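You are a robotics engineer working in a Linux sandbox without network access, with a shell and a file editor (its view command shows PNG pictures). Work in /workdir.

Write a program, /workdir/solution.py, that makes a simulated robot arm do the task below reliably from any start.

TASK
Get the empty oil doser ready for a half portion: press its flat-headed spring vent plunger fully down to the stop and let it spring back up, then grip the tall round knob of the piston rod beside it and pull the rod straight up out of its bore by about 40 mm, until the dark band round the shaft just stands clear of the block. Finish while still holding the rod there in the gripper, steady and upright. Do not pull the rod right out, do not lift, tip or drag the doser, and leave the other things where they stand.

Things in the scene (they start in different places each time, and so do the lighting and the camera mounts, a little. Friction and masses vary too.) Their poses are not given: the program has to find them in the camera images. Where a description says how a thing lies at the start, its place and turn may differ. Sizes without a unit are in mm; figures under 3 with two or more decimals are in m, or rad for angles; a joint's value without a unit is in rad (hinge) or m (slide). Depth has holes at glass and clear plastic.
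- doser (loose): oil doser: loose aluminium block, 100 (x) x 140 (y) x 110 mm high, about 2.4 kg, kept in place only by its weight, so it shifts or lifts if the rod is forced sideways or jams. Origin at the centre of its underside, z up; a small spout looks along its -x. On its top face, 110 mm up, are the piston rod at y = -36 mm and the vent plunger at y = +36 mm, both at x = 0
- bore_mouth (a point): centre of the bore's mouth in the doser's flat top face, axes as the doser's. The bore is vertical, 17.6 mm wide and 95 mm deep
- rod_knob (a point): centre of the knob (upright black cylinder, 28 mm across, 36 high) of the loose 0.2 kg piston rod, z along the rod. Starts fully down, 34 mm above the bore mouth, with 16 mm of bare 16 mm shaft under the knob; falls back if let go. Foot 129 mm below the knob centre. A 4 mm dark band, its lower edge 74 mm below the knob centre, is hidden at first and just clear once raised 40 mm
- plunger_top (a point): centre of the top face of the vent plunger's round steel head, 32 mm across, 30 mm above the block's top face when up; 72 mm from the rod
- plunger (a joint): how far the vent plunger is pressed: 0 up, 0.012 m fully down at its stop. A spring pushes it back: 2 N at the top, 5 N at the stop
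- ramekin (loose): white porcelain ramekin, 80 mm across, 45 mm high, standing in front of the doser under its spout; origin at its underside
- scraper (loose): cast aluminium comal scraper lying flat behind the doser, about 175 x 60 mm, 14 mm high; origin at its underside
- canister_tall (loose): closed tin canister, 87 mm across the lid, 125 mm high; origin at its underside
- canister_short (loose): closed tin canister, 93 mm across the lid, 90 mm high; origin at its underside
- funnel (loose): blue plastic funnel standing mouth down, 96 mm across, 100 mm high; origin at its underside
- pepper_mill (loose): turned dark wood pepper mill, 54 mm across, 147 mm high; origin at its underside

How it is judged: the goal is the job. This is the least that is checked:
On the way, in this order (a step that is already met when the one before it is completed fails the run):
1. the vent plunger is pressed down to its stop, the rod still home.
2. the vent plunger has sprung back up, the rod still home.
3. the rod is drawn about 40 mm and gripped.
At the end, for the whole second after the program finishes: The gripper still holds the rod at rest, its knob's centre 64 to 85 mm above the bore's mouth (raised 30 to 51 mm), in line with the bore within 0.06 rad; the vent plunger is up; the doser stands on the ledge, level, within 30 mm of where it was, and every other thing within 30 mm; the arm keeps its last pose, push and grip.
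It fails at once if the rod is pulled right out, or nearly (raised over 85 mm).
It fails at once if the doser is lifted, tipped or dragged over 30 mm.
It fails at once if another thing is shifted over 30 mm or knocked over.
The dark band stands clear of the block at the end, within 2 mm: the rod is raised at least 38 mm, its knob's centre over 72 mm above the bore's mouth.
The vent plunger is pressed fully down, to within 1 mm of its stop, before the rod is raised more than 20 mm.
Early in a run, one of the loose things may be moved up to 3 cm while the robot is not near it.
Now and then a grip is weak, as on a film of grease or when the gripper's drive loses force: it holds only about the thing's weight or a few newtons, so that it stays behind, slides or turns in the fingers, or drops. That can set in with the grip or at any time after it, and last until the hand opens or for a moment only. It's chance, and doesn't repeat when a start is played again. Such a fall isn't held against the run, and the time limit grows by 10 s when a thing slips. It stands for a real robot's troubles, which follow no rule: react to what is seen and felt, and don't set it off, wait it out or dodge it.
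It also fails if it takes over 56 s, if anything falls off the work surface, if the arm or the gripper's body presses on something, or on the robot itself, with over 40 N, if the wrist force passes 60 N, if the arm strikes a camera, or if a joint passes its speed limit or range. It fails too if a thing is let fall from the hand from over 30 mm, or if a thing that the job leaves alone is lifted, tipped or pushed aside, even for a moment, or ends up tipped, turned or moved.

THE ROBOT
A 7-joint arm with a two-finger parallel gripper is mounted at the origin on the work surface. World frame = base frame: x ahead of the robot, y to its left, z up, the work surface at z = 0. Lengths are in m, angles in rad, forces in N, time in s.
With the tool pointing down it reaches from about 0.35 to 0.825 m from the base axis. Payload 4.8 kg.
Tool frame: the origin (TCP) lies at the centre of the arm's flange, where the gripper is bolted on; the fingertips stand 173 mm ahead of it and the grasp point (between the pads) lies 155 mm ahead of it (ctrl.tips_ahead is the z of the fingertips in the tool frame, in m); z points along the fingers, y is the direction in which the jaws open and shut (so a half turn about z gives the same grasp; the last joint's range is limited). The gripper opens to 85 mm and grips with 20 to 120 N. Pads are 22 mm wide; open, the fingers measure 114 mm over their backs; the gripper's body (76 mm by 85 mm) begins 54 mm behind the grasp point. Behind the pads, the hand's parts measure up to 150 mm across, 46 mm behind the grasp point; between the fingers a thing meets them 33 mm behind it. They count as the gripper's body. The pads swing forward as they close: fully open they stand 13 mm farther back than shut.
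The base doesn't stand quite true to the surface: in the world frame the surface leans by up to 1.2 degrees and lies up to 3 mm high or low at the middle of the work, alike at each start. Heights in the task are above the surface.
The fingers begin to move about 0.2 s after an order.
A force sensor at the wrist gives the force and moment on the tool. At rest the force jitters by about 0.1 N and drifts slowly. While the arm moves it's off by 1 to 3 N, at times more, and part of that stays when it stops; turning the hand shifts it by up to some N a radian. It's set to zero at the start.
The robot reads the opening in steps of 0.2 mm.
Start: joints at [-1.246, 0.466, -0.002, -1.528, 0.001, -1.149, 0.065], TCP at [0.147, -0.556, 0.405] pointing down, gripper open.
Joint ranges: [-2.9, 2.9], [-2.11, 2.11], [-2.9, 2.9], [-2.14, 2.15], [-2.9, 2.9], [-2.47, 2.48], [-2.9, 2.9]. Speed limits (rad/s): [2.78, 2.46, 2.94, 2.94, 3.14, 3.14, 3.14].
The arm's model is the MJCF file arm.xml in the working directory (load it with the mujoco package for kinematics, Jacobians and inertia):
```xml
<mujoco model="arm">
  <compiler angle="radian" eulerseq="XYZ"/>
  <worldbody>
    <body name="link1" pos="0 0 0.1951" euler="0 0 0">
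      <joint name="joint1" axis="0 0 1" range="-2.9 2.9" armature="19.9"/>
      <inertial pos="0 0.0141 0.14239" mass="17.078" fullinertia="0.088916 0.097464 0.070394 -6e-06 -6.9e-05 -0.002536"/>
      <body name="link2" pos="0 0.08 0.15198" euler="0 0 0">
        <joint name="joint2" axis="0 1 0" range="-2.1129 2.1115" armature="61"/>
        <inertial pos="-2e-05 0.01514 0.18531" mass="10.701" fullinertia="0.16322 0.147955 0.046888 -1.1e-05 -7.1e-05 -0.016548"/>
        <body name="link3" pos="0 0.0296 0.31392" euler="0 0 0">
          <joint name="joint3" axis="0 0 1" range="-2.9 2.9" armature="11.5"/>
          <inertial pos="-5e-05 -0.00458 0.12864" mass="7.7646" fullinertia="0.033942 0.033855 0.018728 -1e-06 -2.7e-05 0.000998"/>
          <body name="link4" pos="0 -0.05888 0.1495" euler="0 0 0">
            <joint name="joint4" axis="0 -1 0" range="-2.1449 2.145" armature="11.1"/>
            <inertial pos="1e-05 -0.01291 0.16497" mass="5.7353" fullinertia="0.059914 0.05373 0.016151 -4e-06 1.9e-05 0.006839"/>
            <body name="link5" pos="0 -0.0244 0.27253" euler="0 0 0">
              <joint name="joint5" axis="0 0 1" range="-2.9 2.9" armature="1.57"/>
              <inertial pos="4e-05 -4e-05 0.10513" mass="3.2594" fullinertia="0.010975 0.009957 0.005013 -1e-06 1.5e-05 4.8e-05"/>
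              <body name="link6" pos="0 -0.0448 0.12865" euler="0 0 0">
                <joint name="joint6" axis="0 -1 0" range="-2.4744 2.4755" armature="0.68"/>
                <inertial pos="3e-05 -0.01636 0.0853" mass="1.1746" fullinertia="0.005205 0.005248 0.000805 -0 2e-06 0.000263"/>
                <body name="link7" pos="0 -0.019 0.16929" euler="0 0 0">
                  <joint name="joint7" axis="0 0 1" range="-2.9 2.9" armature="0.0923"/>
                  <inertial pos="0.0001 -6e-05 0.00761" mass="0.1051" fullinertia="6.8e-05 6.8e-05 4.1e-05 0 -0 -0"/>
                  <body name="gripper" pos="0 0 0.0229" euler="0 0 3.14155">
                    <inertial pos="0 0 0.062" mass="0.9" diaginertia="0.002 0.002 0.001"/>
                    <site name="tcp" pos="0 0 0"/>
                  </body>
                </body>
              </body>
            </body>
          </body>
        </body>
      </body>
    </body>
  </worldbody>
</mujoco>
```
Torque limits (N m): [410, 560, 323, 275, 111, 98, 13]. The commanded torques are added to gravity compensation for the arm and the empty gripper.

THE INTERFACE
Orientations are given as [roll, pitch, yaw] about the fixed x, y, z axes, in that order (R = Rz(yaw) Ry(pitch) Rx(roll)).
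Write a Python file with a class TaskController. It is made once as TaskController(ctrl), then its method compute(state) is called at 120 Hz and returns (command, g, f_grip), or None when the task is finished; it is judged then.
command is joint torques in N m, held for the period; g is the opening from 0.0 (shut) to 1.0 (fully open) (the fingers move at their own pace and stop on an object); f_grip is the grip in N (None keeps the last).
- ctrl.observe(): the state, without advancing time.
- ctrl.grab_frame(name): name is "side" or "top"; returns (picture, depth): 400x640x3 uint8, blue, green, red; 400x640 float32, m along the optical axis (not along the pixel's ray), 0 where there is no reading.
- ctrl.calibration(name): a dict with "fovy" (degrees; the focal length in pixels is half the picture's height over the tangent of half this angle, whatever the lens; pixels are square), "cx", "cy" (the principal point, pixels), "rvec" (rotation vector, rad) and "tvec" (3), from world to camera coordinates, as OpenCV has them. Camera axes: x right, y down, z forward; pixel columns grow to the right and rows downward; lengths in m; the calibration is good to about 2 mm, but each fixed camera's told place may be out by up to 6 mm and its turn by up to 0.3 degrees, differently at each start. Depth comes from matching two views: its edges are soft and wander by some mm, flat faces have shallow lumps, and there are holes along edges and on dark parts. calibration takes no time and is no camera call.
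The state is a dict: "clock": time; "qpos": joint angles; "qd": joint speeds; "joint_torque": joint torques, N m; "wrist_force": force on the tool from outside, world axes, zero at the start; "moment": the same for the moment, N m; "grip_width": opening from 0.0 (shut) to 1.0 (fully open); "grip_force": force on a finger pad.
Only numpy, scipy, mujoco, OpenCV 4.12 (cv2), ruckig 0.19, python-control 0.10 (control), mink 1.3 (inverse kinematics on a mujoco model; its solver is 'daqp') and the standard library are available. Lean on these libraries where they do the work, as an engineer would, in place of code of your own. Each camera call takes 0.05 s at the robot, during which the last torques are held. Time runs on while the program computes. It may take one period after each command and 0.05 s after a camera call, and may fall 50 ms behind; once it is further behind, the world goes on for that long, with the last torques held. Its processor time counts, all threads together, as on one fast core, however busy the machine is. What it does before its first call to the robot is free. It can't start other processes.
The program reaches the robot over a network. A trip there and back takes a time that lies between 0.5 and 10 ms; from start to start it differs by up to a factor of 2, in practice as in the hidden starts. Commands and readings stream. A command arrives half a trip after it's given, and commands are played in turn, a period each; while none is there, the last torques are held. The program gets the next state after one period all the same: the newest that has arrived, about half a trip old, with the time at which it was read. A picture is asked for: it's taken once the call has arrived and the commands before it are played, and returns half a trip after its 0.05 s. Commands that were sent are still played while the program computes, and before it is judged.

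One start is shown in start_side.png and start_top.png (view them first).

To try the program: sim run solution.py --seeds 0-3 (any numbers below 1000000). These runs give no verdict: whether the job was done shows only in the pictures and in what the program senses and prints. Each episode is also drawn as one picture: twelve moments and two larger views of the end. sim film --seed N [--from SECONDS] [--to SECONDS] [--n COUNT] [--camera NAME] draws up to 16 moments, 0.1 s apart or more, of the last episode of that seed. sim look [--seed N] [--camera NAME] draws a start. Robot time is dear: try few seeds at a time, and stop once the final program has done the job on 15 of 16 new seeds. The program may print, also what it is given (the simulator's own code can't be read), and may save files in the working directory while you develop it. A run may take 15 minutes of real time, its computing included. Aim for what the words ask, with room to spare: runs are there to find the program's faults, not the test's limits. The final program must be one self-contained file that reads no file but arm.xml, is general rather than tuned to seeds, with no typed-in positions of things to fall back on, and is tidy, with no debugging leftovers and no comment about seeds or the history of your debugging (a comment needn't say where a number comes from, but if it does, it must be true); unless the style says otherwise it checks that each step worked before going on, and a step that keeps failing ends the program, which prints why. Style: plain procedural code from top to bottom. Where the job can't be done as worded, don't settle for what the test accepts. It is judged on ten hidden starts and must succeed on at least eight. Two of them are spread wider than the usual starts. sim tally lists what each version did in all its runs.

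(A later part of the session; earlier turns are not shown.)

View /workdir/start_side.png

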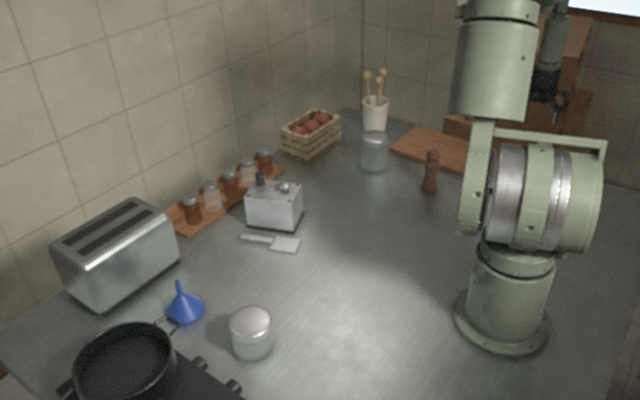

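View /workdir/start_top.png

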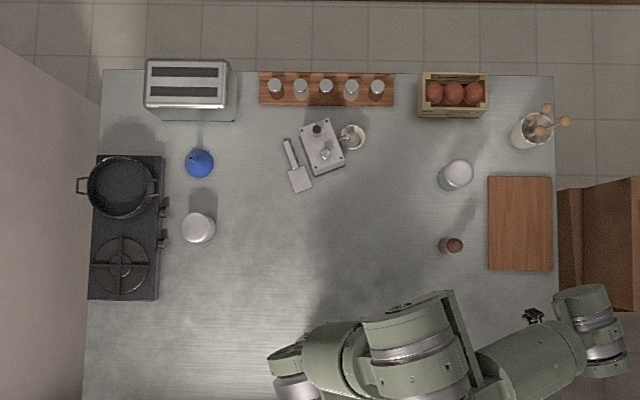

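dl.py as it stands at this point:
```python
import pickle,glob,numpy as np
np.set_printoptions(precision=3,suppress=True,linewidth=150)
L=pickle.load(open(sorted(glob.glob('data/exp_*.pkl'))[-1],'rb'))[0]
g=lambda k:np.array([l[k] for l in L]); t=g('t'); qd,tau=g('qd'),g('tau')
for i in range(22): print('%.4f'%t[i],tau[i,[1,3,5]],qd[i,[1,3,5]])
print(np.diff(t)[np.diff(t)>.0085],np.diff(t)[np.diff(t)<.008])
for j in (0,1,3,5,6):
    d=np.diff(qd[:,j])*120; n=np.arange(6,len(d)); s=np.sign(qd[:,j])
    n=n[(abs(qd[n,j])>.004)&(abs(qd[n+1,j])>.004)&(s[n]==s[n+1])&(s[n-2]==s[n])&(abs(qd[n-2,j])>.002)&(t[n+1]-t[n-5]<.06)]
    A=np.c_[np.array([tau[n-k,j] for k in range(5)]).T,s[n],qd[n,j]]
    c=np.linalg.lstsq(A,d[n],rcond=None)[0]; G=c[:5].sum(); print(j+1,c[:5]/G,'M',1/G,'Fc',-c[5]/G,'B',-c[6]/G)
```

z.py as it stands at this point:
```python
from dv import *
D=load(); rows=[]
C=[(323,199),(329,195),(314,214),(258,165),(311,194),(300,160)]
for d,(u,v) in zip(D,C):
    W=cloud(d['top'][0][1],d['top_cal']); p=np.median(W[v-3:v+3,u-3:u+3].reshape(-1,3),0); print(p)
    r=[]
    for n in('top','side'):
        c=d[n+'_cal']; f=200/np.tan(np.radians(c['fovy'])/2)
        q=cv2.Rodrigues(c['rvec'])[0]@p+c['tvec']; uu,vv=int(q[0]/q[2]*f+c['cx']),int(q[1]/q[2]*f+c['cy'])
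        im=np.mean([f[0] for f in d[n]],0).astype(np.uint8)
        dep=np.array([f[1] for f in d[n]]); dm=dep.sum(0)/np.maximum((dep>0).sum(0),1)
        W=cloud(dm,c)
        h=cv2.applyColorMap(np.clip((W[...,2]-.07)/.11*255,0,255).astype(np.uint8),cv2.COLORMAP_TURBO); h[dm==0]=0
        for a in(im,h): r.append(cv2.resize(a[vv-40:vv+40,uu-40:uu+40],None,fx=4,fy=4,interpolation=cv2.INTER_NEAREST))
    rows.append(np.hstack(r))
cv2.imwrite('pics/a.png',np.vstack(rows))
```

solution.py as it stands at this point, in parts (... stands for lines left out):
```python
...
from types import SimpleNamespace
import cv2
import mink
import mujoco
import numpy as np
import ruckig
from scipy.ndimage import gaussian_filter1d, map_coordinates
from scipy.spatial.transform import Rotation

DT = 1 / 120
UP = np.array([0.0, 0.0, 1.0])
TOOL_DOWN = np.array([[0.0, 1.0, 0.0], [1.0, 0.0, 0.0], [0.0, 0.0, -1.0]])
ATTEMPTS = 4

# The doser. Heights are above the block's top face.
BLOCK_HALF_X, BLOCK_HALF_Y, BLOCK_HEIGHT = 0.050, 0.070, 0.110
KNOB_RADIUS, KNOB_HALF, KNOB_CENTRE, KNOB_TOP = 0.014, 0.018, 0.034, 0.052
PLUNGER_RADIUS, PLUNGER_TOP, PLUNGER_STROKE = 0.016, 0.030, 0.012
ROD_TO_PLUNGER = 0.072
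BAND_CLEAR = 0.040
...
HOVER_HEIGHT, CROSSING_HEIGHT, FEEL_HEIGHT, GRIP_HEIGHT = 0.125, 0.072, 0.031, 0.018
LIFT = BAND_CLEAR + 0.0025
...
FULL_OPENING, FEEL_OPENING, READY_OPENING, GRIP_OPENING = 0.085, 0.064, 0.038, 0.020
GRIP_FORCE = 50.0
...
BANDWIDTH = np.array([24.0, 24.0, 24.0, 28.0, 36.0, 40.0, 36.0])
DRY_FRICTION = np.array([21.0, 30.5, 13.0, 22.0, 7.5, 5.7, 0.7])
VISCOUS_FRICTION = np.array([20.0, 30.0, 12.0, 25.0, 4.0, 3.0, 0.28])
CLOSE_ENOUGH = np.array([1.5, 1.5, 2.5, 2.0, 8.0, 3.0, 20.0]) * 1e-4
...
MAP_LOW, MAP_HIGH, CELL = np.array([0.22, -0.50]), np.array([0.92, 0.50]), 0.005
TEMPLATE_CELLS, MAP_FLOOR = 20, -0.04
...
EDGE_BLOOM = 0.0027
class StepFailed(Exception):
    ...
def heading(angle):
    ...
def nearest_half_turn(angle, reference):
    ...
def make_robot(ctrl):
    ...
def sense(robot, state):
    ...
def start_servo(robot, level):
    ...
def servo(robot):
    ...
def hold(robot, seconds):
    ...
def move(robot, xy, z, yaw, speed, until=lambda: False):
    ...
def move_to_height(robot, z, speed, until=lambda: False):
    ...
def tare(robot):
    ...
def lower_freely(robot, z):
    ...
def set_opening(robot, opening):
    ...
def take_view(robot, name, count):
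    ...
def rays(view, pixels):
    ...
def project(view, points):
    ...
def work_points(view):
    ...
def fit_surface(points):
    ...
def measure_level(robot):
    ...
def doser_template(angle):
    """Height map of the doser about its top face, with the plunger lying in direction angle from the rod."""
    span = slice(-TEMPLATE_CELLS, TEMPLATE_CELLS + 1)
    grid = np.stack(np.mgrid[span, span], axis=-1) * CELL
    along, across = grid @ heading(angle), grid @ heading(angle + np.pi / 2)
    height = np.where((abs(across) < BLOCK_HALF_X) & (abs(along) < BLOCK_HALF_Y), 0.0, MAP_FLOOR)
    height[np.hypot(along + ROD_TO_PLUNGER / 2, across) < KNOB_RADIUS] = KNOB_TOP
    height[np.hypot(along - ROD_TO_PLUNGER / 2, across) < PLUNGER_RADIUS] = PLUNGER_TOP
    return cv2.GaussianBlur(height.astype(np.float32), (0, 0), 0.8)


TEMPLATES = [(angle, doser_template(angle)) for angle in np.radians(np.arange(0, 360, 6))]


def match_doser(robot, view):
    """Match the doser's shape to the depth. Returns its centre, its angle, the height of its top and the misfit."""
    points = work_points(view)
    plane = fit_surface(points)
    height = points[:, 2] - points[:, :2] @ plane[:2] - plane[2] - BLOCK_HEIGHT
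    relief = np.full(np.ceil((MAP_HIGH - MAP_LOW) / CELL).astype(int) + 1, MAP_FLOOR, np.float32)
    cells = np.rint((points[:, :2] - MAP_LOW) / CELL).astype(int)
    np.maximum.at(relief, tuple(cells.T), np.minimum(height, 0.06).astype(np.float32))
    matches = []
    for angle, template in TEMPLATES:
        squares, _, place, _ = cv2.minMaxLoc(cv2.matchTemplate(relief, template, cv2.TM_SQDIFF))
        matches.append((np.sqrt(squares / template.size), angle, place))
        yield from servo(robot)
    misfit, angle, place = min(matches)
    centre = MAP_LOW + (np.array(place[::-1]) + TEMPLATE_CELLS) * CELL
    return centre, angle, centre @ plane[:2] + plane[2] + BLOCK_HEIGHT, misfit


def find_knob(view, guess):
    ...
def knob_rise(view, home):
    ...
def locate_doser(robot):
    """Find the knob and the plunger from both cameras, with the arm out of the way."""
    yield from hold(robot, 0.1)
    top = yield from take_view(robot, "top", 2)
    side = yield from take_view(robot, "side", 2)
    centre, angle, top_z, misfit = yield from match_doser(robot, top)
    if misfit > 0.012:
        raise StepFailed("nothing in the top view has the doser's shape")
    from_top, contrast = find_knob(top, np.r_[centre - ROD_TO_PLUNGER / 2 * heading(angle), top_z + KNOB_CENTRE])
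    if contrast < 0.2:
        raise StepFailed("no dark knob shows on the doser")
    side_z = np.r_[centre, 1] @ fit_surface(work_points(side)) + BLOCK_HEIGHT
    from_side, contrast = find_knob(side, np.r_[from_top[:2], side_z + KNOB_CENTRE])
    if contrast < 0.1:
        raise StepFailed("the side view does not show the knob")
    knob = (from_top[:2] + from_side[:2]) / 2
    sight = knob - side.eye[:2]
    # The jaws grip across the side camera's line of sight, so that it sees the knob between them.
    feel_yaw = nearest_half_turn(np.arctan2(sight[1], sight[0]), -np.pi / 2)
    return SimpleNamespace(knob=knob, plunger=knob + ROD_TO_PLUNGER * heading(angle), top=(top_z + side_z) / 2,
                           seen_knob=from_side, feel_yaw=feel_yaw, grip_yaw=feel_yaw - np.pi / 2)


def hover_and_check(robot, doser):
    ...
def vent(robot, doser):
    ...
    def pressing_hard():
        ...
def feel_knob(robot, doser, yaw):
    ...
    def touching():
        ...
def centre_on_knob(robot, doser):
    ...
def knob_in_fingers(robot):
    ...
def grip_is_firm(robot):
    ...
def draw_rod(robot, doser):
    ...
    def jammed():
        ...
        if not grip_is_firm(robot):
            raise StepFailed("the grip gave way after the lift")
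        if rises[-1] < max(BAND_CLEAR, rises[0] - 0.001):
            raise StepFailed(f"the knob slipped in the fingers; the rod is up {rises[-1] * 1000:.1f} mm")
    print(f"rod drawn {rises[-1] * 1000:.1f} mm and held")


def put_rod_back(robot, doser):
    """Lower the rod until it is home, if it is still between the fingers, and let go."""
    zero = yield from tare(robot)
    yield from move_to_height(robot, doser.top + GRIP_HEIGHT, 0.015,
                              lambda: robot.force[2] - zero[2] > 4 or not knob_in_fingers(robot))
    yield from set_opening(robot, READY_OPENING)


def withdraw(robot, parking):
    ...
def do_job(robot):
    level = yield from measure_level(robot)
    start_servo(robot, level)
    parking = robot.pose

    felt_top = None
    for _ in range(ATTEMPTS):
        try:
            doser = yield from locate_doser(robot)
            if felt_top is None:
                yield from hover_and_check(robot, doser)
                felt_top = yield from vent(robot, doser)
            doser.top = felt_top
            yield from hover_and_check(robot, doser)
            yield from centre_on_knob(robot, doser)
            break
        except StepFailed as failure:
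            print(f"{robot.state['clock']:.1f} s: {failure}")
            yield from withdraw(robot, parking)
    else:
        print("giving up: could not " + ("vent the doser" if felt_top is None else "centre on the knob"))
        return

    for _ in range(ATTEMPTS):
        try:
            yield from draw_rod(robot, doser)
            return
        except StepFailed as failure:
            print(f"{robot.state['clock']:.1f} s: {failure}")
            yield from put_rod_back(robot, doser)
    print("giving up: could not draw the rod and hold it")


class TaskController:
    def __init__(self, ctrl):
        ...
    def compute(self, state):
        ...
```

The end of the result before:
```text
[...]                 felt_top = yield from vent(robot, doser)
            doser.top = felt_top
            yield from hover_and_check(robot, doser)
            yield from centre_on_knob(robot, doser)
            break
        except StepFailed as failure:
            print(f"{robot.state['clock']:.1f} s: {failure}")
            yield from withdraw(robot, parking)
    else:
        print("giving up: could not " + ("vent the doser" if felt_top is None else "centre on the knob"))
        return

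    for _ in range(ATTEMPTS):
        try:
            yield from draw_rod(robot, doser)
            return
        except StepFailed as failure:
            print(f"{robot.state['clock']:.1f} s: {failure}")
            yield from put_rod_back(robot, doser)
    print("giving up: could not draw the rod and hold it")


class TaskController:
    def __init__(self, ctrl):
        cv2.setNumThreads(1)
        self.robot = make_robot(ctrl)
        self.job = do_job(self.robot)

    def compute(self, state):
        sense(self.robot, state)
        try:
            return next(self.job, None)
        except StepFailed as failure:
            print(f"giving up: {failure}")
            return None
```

```bash
cd /workdir; cat > gp.py <<'E'
import pickle,glob,sys,numpy as np,matplotlib; matplotlib.use('Agg'); import matplotlib.pyplot as P
F=sorted(glob.glob('data/exp_*.pkl'))[int(sys.argv[1]):]
fig,a=P.subplots(4,3,figsize=(18,13)); a=a.ravel()
for f,x in zip(F,a):
    L=[l for l in pickle.load(open(f,'rb'))[0] if l['tag'] in('draw_rod','put_rod_back')]
    g=lambda k:np.array([l[k] for l in L]); t=g('t'); z=g('tips')[:,2]
    x.plot(t,g('gf'),'k',t,g('w')*1e4-240,'m',t,(z-z.min())*1e3,'c'); x.plot(t,g('f')-g('f')[0]); x.set_ylim(-8,60); x.grid()
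P.tight_layout();P.savefig('pics/a.png',dpi=85)
E
python3 gp.py 1
```

View /workdir/pics/a.png

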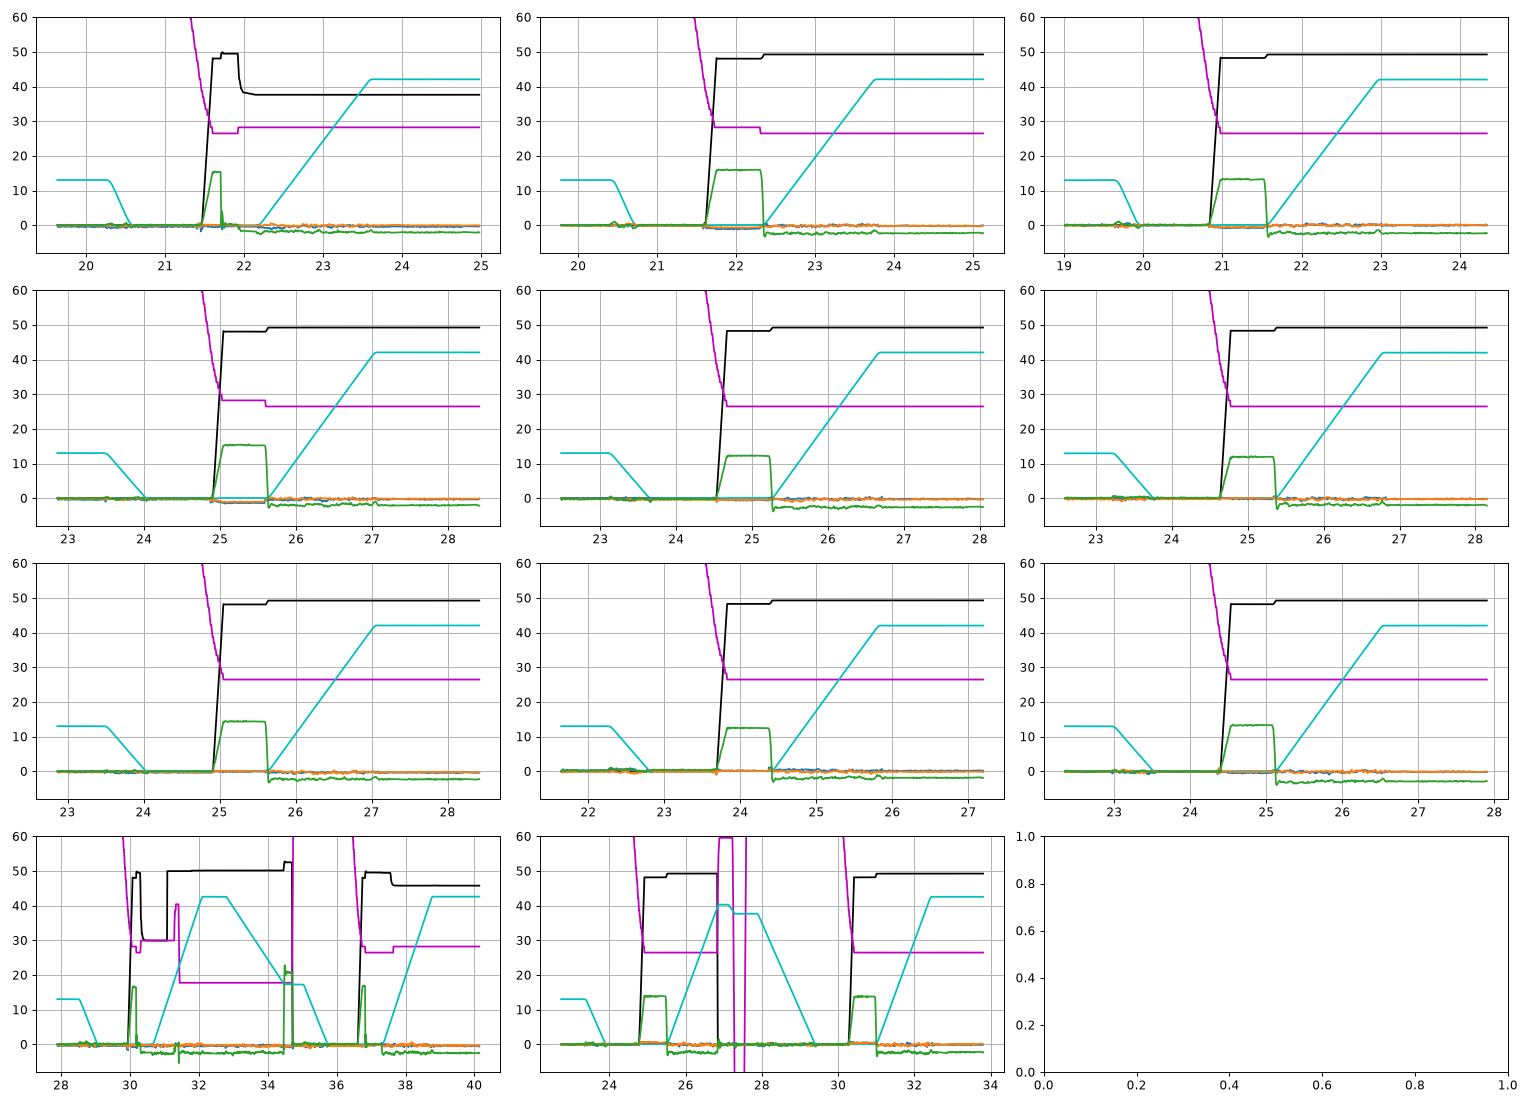

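```bash
cd /workdir; python3 - <<'E'
s=open('solution.py').read()
def R(a,b):
    global s
    assert s.count(a)==1,a
    s=s.replace(a,b)
R('ATTEMPTS = 4','ATTEMPTS = 5')
R('''    """Height map of the doser about its top face, with the plunger lying in direction angle from the rod."""''',
'''    """Height map of the doser, its plunger in direction angle from the rod, and a mask that leaves out neighbours."""''')
R('''    height = np.where((abs(across) < BLOCK_HALF_X) & (abs(along) < BLOCK_HALF_Y), 0.0, MAP_FLOOR)
''','''    outside = np.maximum(abs(across) - BLOCK_HALF_X, abs(along) - BLOCK_HALF_Y)
    height = np.where(outside < 0, 0.0, MAP_FLOOR)
''')
R('''(0, 0), 0.8)


TEMPLATES = [(angle, doser_template(angle))''','''(0, 0), 0.8), (outside < 0.015).astype(np.float32)


TEMPLATES = [(angle, *doser_template(angle))''')
R('''    for angle, template in TEMPLATES:
        squares, _, place, _ = cv2.minMaxLoc(cv2.matchTemplate(relief, template, cv2.TM_SQDIFF))
        matches.append((np.sqrt(squares / template.size), angle, place))
''','''    for angle, template, mask in TEMPLATES:
        squares, _, place, _ = cv2.minMaxLoc(cv2.matchTemplate(relief, template, cv2.TM_SQDIFF, mask=mask))
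        matches.append((np.sqrt(squares / mask.sum()), angle, place))
''')
R('''    """Match the doser's shape to the depth. Returns its centre, its angle, the height of its top and the misfit."""''',
'''    """Match the doser's shape to the depth, one angle a period. Returns centre, angle, top height and misfit."""''')
R('misfit > 0.012','misfit > 0.014')
open('solution.py','w').write(s)
E
cat > t3.py <<'E'
import pickle,glob,numpy as np,cv2,time,copy, solution as S
cv2.setNumThreads(1)
def done(g):
    try:
        while 1: next(g)
    except StopIteration as e: return e.value
S.servo=lambda r: iter([0])
for f in sorted(glob.glob('data/exp_*.pkl'))[1:]:
    v=pickle.load(open(f,'rb'))[2][0][0]
    t=time.process_time(); c,a,z,m=done(S.match_doser(None,v)); t=time.process_time()-t
    T=S.TEMPLATES; S.TEMPLATES=[x for x in T if np.cos(x[0]-a)<-.9]; mf=done(S.match_doser(None,v))[3]; S.TEMPLATES=T
    u,w=S.project(v,np.r_[c,z]).astype(int); v.depth[w-30:w+30,u-30:u+30]=0
    print(c.round(3),round(np.degrees(a)),'misfit %.4f flipped %.4f other %.4f t %.2f'%(m,mf,done(S.match_doser(None,v))[3],t))
E
python3 t3.py
```

```text
[0.46  0.015] 168 misfit 0.0067 flipped 0.0082 other 0.0232 t 0.49
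[0.52 0.01] 90 misfit 0.0084 flipped 0.0091 other 0.0278 t 0.46
[0.635 0.185] 66 misfit 0.0070 flipped 0.0080 other 0.0235 t 0.45
[0.57  0.125] 342 misfit 0.0068 flipped 0.0078 other 0.0261 t 0.46
[0.625 0.13 ] 150 misfit 0.0067 flipped 0.0077 other 0.0250 t 0.52
[ 0.66 -0.03] 150 misfit 0.0079 flipped 0.0086 other 0.0242 t 0.53
[0.515 0.07 ] 108 misfit 0.0070 flipped 0.0076 other 0.0259 t 0.46
[0.63 0.05] 168 misfit 0.0076 flipped 0.0087 other 0.0239 t 0.47
[ 0.635 -0.06 ] 24 misfit 0.0065 flipped 0.0078 other 0.0244 t 0.45
[ 0.465 -0.02 ] 354 misfit 0.0085 flipped 0.0090 other 0.0240 t 0.46
[ 0.575 -0.08 ] 270 misfit 0.0081 flipped 0.0087 other 0.0239 t 0.48
```

```bash
cd /workdir; python3 - <<'E'
s=open('solution.py').read()
def R(a,b):
    global s
    assert s.count(a)==1,a
    s=s.replace(a,b)
R('''"""Height map of the doser, its plunger in direction angle from the rod, and a mask that leaves out neighbours."""''',
'''"""Height map of the doser lying along angle, both ends alike, and a mask that leaves out its neighbours."""''')
R('''    height[np.hypot(along + ROD_TO_PLUNGER / 2, across) < KNOB_RADIUS] = KNOB_TOP
    height[np.hypot(along - ROD_TO_PLUNGER / 2, across) < PLUNGER_RADIUS] = PLUNGER_TOP
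''','''    height[np.hypot(abs(along) - ROD_TO_PLUNGER / 2, across) < PLUNGER_RADIUS] = (KNOB_TOP + PLUNGER_TOP) / 2
''')
R('np.arange(0, 360, 6)','np.arange(0, 180, 5)')
R('''    from_top, contrast = find_knob(top, np.r_[centre - ROD_TO_PLUNGER / 2 * heading(angle), top_z + KNOB_CENTRE])
''','''    ends = [(*find_knob(top, np.r_[centre - ROD_TO_PLUNGER / 2 * way, top_z + KNOB_CENTRE]), way)
            for way in (heading(angle), -heading(angle))]
    from_top, contrast, to_plunger = max(ends, key=lambda end: end[1])
''')
R('plunger=knob + ROD_TO_PLUNGER * heading(angle)','plunger=knob + ROD_TO_PLUNGER * to_plunger')
open('solution.py','w').write(s)
E
cat > t3.py <<'E'
import pickle,glob,numpy as np,cv2,time,copy, solution as S
cv2.setNumThreads(1)
def done(g):
    try:
        while 1: next(g)
    except StopIteration as e: return e.value
S.servo=lambda r: iter([0])
for f in sorted(glob.glob('data/exp_*.pkl'))[1:]:
    v,g,o=pickle.load(open(f,'rb'))[2][0]
    if hasattr(v,'grey'): v.brightness=v.grey
    c,a,z,m=done(S.match_doser(None,v))
    e=sorted([S.find_knob(v,np.r_[c-.036*s*S.heading(a),z+.034]) for s in(1,-1)],key=lambda e:-e[1])
    u,w=S.project(v,np.r_[c,z]).astype(int); v.depth[w-30:w+30,u-30:u+30]=0
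    print(c.round(3),round(np.degrees(a)),'misfit %.4f other %.4f knob %.2f plunger %.2f d %.1f'%(m,done(S.match_doser(None,v))[3],e[0][1],e[1][1],1e3*np.linalg.norm(e[0][0]-o[0])))
E
python3 t3.py; awk 'length>120' solution.py; python3 -m pyflakes solution.py 2>&1 | head
```

```text
[0.46  0.015] 170 misfit 0.0074 other 0.0235 knob 0.71 plunger 0.09 d 0.5
[0.52 0.01] 90 misfit 0.0086 other 0.0288 knob 0.64 plunger 0.09 d 0.0
[0.635 0.185] 65 misfit 0.0071 other 0.0241 knob 0.50 plunger 0.14 d 0.6
[0.57  0.125] 160 misfit 0.0064 other 0.0269 knob 0.62 plunger 0.09 d 0.5
[0.625 0.13 ] 150 misfit 0.0068 other 0.0254 knob 0.44 plunger 0.14 d 0.0
[ 0.66 -0.03] 150 misfit 0.0080 other 0.0245 knob 0.61 plunger 0.13 d 0.0
[0.515 0.07 ] 105 misfit 0.0073 other 0.0267 knob 0.54 plunger 0.17 d 0.6
[0.63 0.05] 170 misfit 0.0075 other 0.0242 knob 0.41 plunger 0.19 d 0.5
[ 0.635 -0.06 ] 20 misfit 0.0065 other 0.0247 knob 0.44 plunger 0.11 d 0.6
[ 0.465 -0.02 ] 170 misfit 0.0085 other 0.0246 knob 0.71 plunger 0.08 d 0.4
[ 0.575 -0.08 ] 90 misfit 0.0082 other 0.0242 knob 0.55 plunger 0.13 d 0.0
```

```bash
cd /workdir; sim run solution.py --seeds 100-107
```

```text
seed 100: ran (28.22 s)
  peaks (forces smoothed over 0.04 s; joint_speed as a share of its limit): {'wrist_N': 14.84, 'joint_speed': 0.51}
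  printed:
    plunger pressed 12.0 mm, sprang back 12.2 mm
    rod drawn 42.5 mm and held
seed 101: ran (28.9 s)
  peaks (forces smoothed over 0.04 s; joint_speed as a share of its limit): {'wrist_N': 13.59, 'joint_speed': 0.51}
  printed:
    plunger pressed 12.0 mm, sprang back 12.2 mm
    rod drawn 43.0 mm and held
seed 102: ran (28.39 s, 0.05 s of it while the program computed)
  peaks (forces smoothed over 0.04 s; joint_speed as a share of its limit): {'wrist_N': 13.88, 'joint_speed': 0.51}
  printed:
    plunger pressed 12.0 mm, sprang back 12.3 mm
    rod drawn 41.3 mm and held
seed 103: ran (29.65 s)
  peaks (forces smoothed over 0.04 s; joint_speed as a share of its limit): {'wrist_N': 16.1, 'joint_speed': 0.51}
  printed:
    plunger pressed 12.1 mm, sprang back 12.2 mm
    rod drawn 42.8 mm and held
seed 104: ran (29.33 s, 0.05 s of it while the program computed)
  peaks (forces smoothed over 0.04 s; joint_speed as a share of its limit): {'wrist_N': 16.12, 'joint_speed': 0.51}
  printed:
    plunger pressed 12.1 mm, sprang back 12.3 mm
    rod drawn 42.3 mm and held
seed 105: ran (28.79 s, 0.12 s of it while the program computed)
  peaks (forces smoothed over 0.04 s; joint_speed as a share of its limit): {'wrist_N': 14.03, 'joint_speed': 0.51}
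  printed:
    plunger pressed 12.1 mm, sprang back 12.3 mm
    rod drawn 42.3 mm and held
seed 106: ran (28.22 s)
  peaks (forces smoothed over 0.04 s; joint_speed as a share of its limit): {'wrist_N': 12.71, 'joint_speed': 0.51}
  printed:
    plunger pressed 12.0 mm, sprang back 12.2 mm
    rod drawn 41.5 mm and held
seed 107: ran (28.95 s)
  peaks (forces smoothed over 0.04 s; joint_speed as a share of its limit): {'wrist_N': 16.61, 'joint_speed': 0.51}
  printed:
    plunger pressed 12.0 mm, sprang back 12.2 mm
    rod drawn 42.3 mm and held
seed 100 drawn, picture: /workdir/pics/film_26_100.png
seed 101 drawn, picture: /workdir/pics/film_26_101.png
seed 102 drawn, picture: /workdir/pics/film_26_102.png
seed 103 drawn, picture: /workdir/pics/film_26_103.png
seed 104 drawn, picture: /workdir/pics/film_26_104.png
seed 105 drawn, picture: /workdir/pics/film_26_105.png
seed 106 drawn, picture: /workdir/pics/film_26_106.png
seed 107 drawn, picture: /workdir/pics/film_26_107.png
8 run
```

```bash
cd /workdir; sim run solution.py --seeds 108-115 | grep -v drawn,; python3 - <<'E'
import cv2,glob,numpy as np
T=[]
for s in range(100,116):
    im=cv2.imread(glob.glob('pics/film_*_%d.png'%s)[0]); c=im[675+110:675+340,600+170:600+430]
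    c=cv2.resize(c,None,fx=1.7,fy=1.7,interpolation=cv2.INTER_CUBIC); cv2.putText(c,str(s),(5,20),0,.7,(0,255,255),2); T.append(c)
cv2.imwrite('pics/a.png',np.vstack([np.hstack(T[i:i+4]) for i in range(0,16,4)]))
E
```

View /workdir/pics/a.png

```text
seed 108: ran (29.4 s, 0.05 s of it while the program computed)
  peaks (forces smoothed over 0.04 s; joint_speed as a share of its limit): {'wrist_N': 15.46, 'joint_speed': 0.51}
  printed:
    plunger pressed 12.1 mm, sprang back 12.2 mm
    rod drawn 41.8 mm and held
seed 109: ran (28.73 s, 0.05 s of it while the program computed)
  peaks (forces smoothed over 0.04 s; joint_speed as a share of its limit): {'wrist_N': 16.05, 'joint_speed': 0.51}
  printed:
    plunger pressed 12.0 mm, sprang back 12.2 mm
    rod drawn 42.5 mm and held
seed 110: ran (28.36 s)
  peaks (forces smoothed over 0.04 s; joint_speed as a share of its limit): {'wrist_N': 14.57, 'joint_speed': 0.51}
  printed:
    plunger pressed 12.0 mm, sprang back 12.2 mm
    rod drawn 42.5 mm and held
seed 111: ran (27.83 s)
  peaks (forces smoothed over 0.04 s; joint_speed as a share of its limit): {'wrist_N': 12.47, 'joint_speed': 0.51}
  printed:
    plunger pressed 12.0 mm, sprang back 12.2 mm
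    rod drawn 41.5 mm and held
seed 112: ran (29.39 s)
  peaks (forces smoothed over 0.04 s; joint_speed as a share of its limit): {'wrist_N': 12.17, 'joint_speed': 0.51}
  printed:
    plunger pressed 12.0 mm, sprang back 12.2 mm
    rod drawn 42.3 mm and held
seed 113: ran (29.36 s)
  peaks (forces smoothed over 0.04 s; joint_speed as a share of its limit): {'wrist_N': 16.28, 'joint_speed': 0.51}
  printed:
    plunger pressed 12.0 mm, sprang back 12.2 mm
    rod drawn 41.8 mm and held
seed 114: ran (29.02 s, 0.05 s of it while the program computed)
  peaks (forces smoothed over 0.04 s; joint_speed as a share of its limit): {'wrist_N': 15.9, 'joint_speed': 0.51}
  printed:
    plunger pressed 12.0 mm, sprang back 12.2 mm
    rod drawn 41.3 mm and held
seed 115: ran (28.46 s)
  peaks (forces smoothed over 0.04 s; joint_speed as a share of its limit): {'wrist_N': 14.17, 'joint_speed': 0.51}
  printed:
    plunger pressed 12.0 mm, sprang back 12.3 mm
    rod drawn 41.8 mm and held
8 run
```

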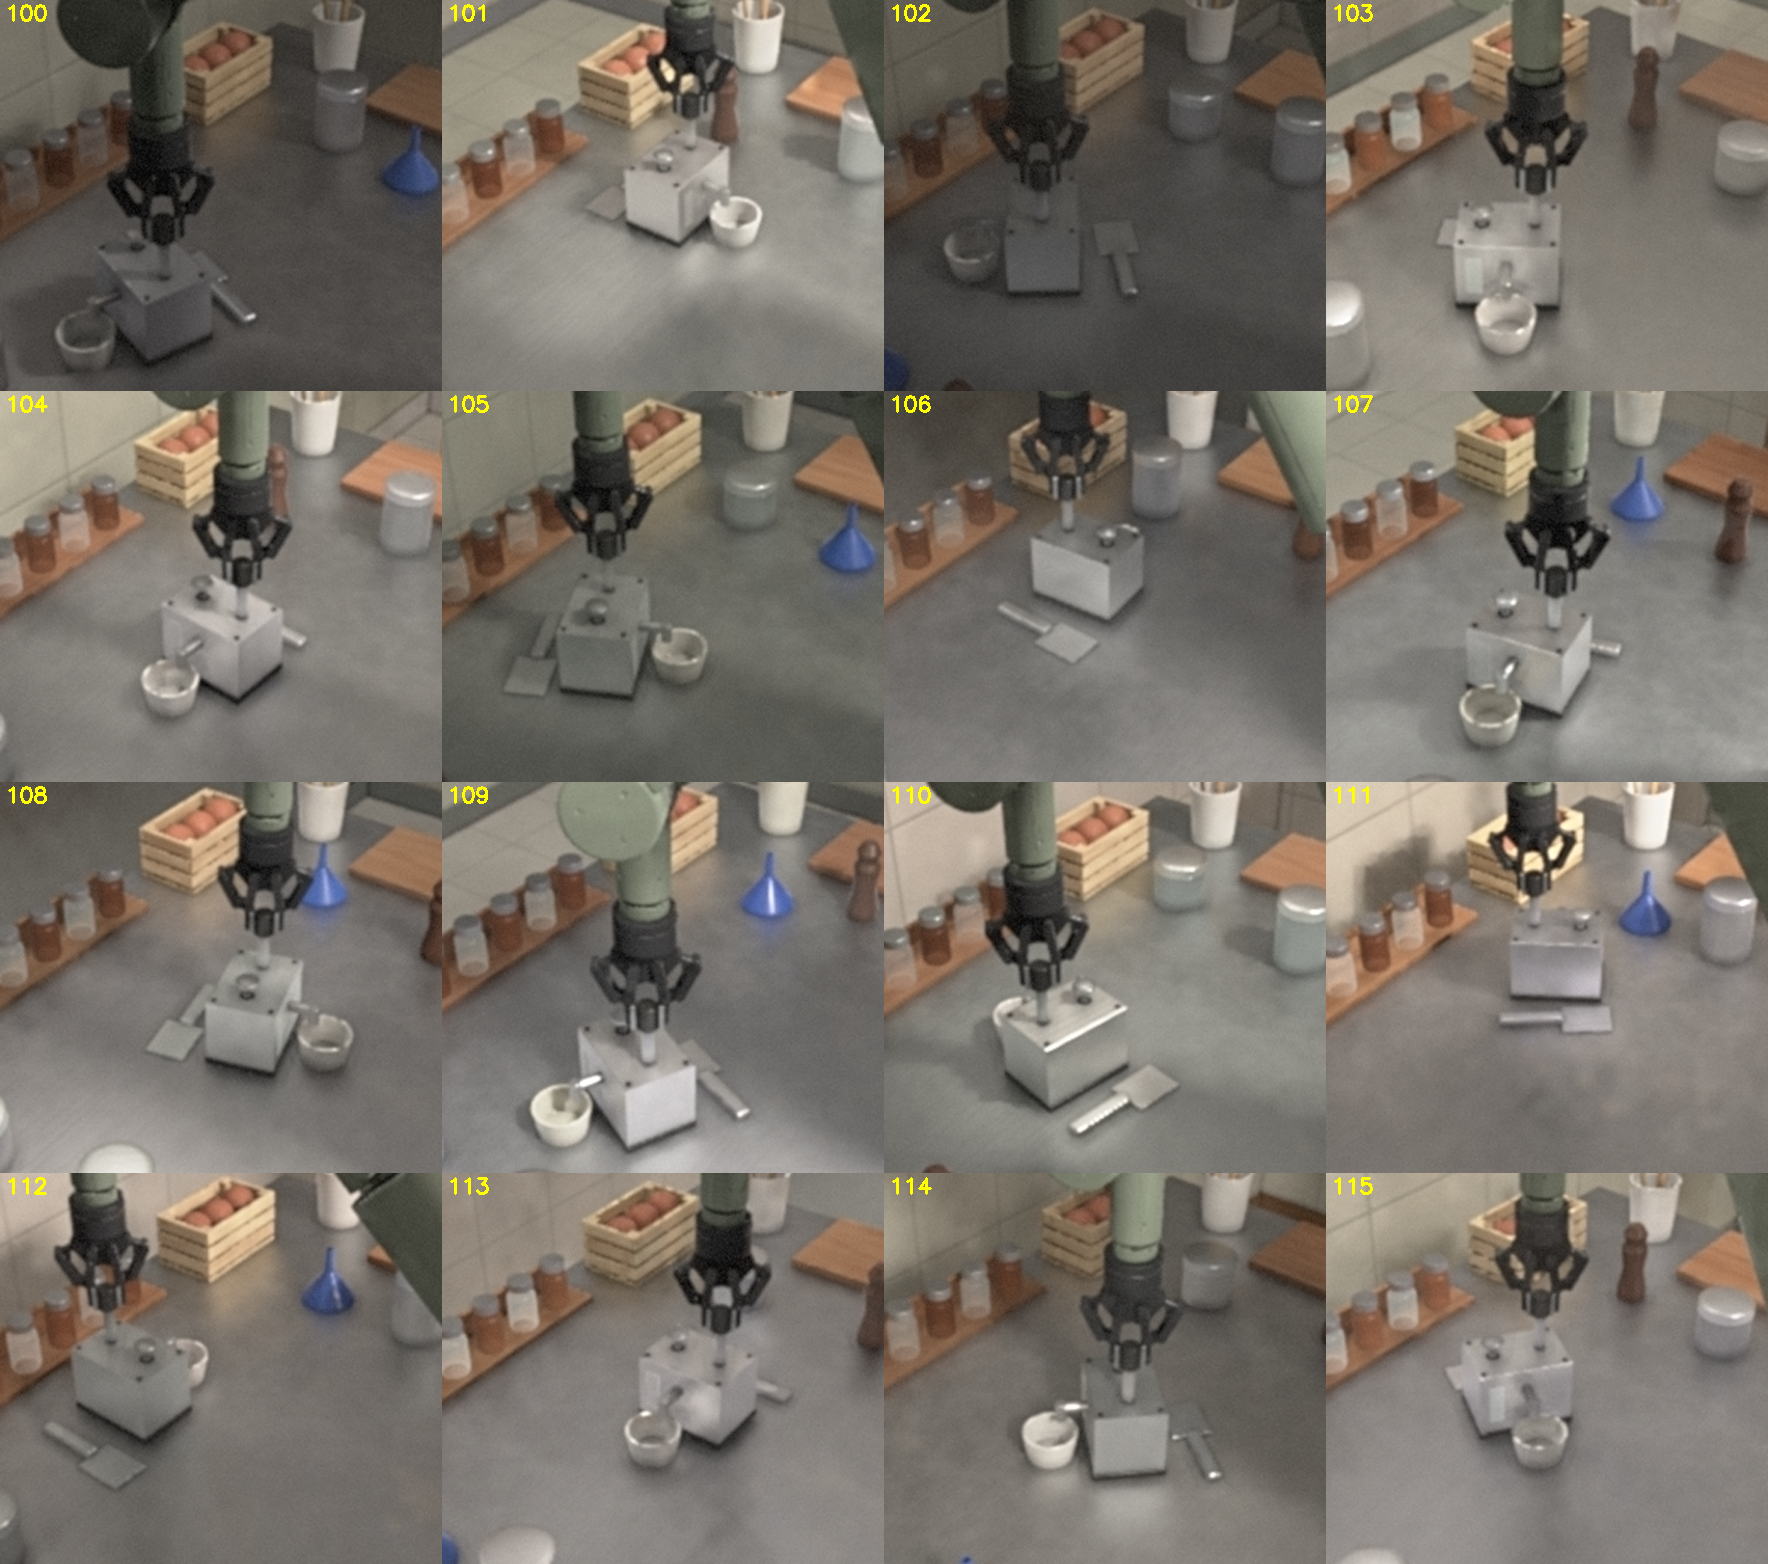

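```bash
cd /workdir; sim tally; sed -n 1,175p solution.py
```

```text
version 1, capture.py: 6 runs, on seeds 0-5; peak wrist force 0 N, highest fall 0 mm, largest shift of a thing to be left alone 0 mm
version 2, exp1.py: 1 runs, on seeds 0; peak wrist force 35 N, highest fall 0 mm, largest shift of a thing to be left alone 1 mm
version 3, dev.py: 3 runs, on seeds 1-3; peak wrist force 16 N, highest fall 0 mm, largest shift of a thing to be left alone 0 mm
version 4, dev.py: 6 runs, on seeds 10-15; peak wrist force 16 N, highest fall 0 mm, largest shift of a thing to be left alone 0 mm
version 5, injA.py: 1 runs, on seeds 20; peak wrist force 21 N, highest fall 12 mm, largest shift of a thing to be left alone 0 mm
version 6, injB.py: 1 runs, on seeds 21; peak wrist force 14 N, highest fall 24 mm, largest shift of a thing to be left alone 0 mm
version 7, solution.py as it stands: 16 runs, on seeds 100-115; peak wrist force 17 N, highest fall 0 mm, largest shift of a thing to be left alone 0 mm
"""Vent the oil doser, then draw its piston rod about 40 mm and hold it there.

The cameras give the doser's place to within some millimetres; the rest is done by touch.
Every step is a generator that yields one command per period; do_job() is the whole sequence.
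Poses are [x, y, z, yaw] of the shut fingertips, in a frame levelled to the work surface;
yaw is the direction in which the jaws open.
"""
from types import SimpleNamespace

import cv2
import mink
import mujoco
import numpy as np
import ruckig
from scipy.ndimage import gaussian_filter1d, map_coordinates
from scipy.spatial.transform import Rotation

DT = 1 / 120
UP = np.array([0.0, 0.0, 1.0])
TOOL_DOWN = np.array([[0.0, 1.0, 0.0], [1.0, 0.0, 0.0], [0.0, 0.0, -1.0]])
ATTEMPTS = 5

# The doser. Heights are above the block's top face.
BLOCK_HALF_X, BLOCK_HALF_Y, BLOCK_HEIGHT = 0.050, 0.070, 0.110
KNOB_RADIUS, KNOB_HALF, KNOB_CENTRE, KNOB_TOP = 0.014, 0.018, 0.034, 0.052
PLUNGER_RADIUS, PLUNGER_TOP, PLUNGER_STROKE = 0.016, 0.030, 0.012
ROD_TO_PLUNGER = 0.072
BAND_CLEAR = 0.040

# Fingertip heights above the block's top face, and the rod's lift.
HOVER_HEIGHT, CROSSING_HEIGHT, FEEL_HEIGHT, GRIP_HEIGHT = 0.125, 0.072, 0.031, 0.018
LIFT = BAND_CLEAR + 0.0025

# The gripper.
FULL_OPENING, FEEL_OPENING, READY_OPENING, GRIP_OPENING = 0.085, 0.064, 0.038, 0.020
GRIP_FORCE = 50.0

# The joint servo. Friction (N m, N m s) is estimated from logged motion.
BANDWIDTH = np.array([24.0, 24.0, 24.0, 28.0, 36.0, 40.0, 36.0])
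DRY_FRICTION = np.array([21.0, 30.5, 13.0, 22.0, 7.5, 5.7, 0.7])
VISCOUS_FRICTION = np.array([20.0, 30.0, 12.0, 25.0, 4.0, 3.0, 0.28])
CLOSE_ENOUGH = np.array([1.5, 1.5, 2.5, 2.0, 8.0, 3.0, 20.0]) * 1e-4

# The height map in which the doser is sought.
MAP_LOW, MAP_HIGH, CELL = np.array([0.22, -0.50]), np.array([0.92, 0.50]), 0.005
TEMPLATE_CELLS, MAP_FLOOR = 20, -0.04

# Blur makes the dark knob look smaller by this much at each edge.
EDGE_BLOOM = 0.0027


class StepFailed(Exception):
    """A step's check did not pass; the message says why."""


def heading(angle):
    return np.array([np.cos(angle), np.sin(angle)])


def nearest_half_turn(angle, reference):
    return reference + (angle - reference + np.pi / 2) % np.pi - np.pi / 2


# ------------------------------------------------------------------ arm

def make_robot(ctrl):
    model = mujoco.MjModel.from_xml_path("arm.xml")
    model.opt.gravity[:] = 0
    return SimpleNamespace(
        ctrl=ctrl, model=model, data=mujoco.MjData(model), level=np.eye(3),
        ik=mink.Configuration(model),
        tool_task=mink.FrameTask("tcp", "site", position_cost=1.0, orientation_cost=0.3),
        posture_task=mink.PostureTask(model, cost=np.array([0, 0, 0.02, 0, 0, 0, 0])),
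        planner=ruckig.Ruckig(6, DT), plan=ruckig.InputParameter(6), sample=ruckig.OutputParameter(6),
        speed=np.zeros(7), trim=np.zeros(7), opening=FULL_OPENING)


def sense(robot, state):
    robot.state = state
    robot.data.qpos[:], robot.data.qvel[:] = state["qpos"], state["qd"]
    mujoco.mj_forward(robot.model, robot.data)
    robot.axes = robot.level.T @ robot.data.site_xmat[0].reshape(3, 3)
    robot.tips = robot.level.T @ robot.data.site_xpos[0] + robot.ctrl.tips_ahead * robot.axes[:, 2]
    robot.force = robot.level.T @ state["wrist_force"]
    robot.pad_force = state["grip_force"]
    robot.width = state["grip_width"] * FULL_OPENING


def start_servo(robot, level):
    """Adopt the levelled frame and take the present pose as the set pose (x, y, z, yaw, pitch, roll)."""
    robot.level = level
    sense(robot, robot.ctrl.observe())
    robot.ik.update(robot.state["qpos"])
    robot.posture_task.set_target(robot.state["qpos"])
    robot.pose = np.r_[robot.tips, Rotation.from_matrix(robot.axes @ TOOL_DOWN).as_euler("ZYX")]
    robot.plan.current_position = robot.pose


def servo(robot):
    """One period of tracking the set pose: inverse kinematics, computed torque, friction compensation."""
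    axes = robot.level @ Rotation.from_euler("ZYX", robot.pose[3:]).as_matrix() @ TOOL_DOWN
    flange = robot.level @ robot.pose[:3] - robot.ctrl.tips_ahead * axes[:, 2]
    robot.tool_task.set_target(mink.SE3.from_rotation_and_translation(mink.SO3.from_matrix(axes), flange))
    error = robot.ik.q - robot.state["qpos"]
    speed = mink.solve_ik(robot.ik, [robot.tool_task, robot.posture_task], DT, "daqp", damping=1e-7)
    robot.ik.integrate_inplace(speed, DT)

    accel = (speed - robot.speed) / DT + BANDWIDTH**2 * error + 1.4 * BANDWIDTH * (robot.speed - robot.state["qd"])
    robot.speed = speed
    torque = np.zeros(7)
    mujoco.mj_mulM(robot.model, robot.data, torque, accel)

    excess = error - np.clip(error, -CLOSE_ENOUGH, CLOSE_ENOUGH)
    push = np.clip((speed + 8.0 * excess) / 0.001, -1, 1)
    stuck = abs(robot.state["qd"]) < 0.002
    robot.trim = np.clip(0.995 * robot.trim + np.where(push != 0, 1500 * error * DT, 0), -0.3, 0.3)
    friction = DRY_FRICTION * (push * np.where(stuck, 1.15, 0.95) + robot.trim) + VISCOUS_FRICTION * speed
    yield torque + friction + robot.data.qfrc_bias, robot.opening / FULL_OPENING, GRIP_FORCE


def hold(robot, seconds):
    for _ in range(round(seconds / DT)):
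        yield from servo(robot)


def move(robot, xy, z, yaw, speed, until=lambda: False):
    """Go straight to a pose, or brake as soon as until() is true. Returns the fingertips' place then, else None."""
    plan = robot.plan
    plan.control_interface = ruckig.ControlInterface.Position
    plan.synchronization = ruckig.Synchronization.Phase
    plan.target_position = [*xy, z, yaw, 0, 0]
    plan.max_velocity = [speed] * 3 + [1.6] * 3
    plan.max_acceleration = [0.7] * 3 + [4.0] * 3
    plan.max_jerk = [10.0] * 3 + [30.0] * 3
    stopped_at, result = None, ruckig.Result.Working
    while result == ruckig.Result.Working:
        if stopped_at is None and until():
            stopped_at = robot.tips
            plan.control_interface = ruckig.ControlInterface.Velocity
            plan.synchronization = ruckig.Synchronization.No
            plan.max_acceleration, plan.max_jerk = [1.5] * 6, [80.0] * 6
        result = robot.planner.update(plan, robot.sample)
        robot.sample.pass_to_input(plan)
        robot.pose = np.array(robot.sample.new_position)
        yield from servo(robot)
    return stopped_at


def move_to_height(robot, z, speed, until=lambda: False):
    return (yield from move(robot, robot.pose[:2], z, robot.pose[3], speed, until))


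def tare(robot):
    """Stand still and return the mean wrist force, whose zero shifts whenever the hand moves."""
    yield from hold(robot, 0.1)
    readings = []
    for _ in range(12):
        yield from servo(robot)
        readings.append(robot.force)
    return np.mean(readings, axis=0)


def lower_freely(robot, z):
    """Go down through what should be free space, slowly enough to stop if it is not."""
    zero = yield from tare(robot)
    hit = yield from move_to_height(robot, z, 0.025, lambda: robot.force[2] - zero[2] > 5 or robot.pad_force > 1)
    if hit is not None:
        yield from move_to_height(robot, hit[2] + 0.005, 0.025)
        raise StepFailed("the fingers met something on the way down")


def set_opening(robot, opening):
    robot.opening = opening
    for _ in range(round(1.5 / DT)):
        if abs(robot.width - opening) < 0.001:
```

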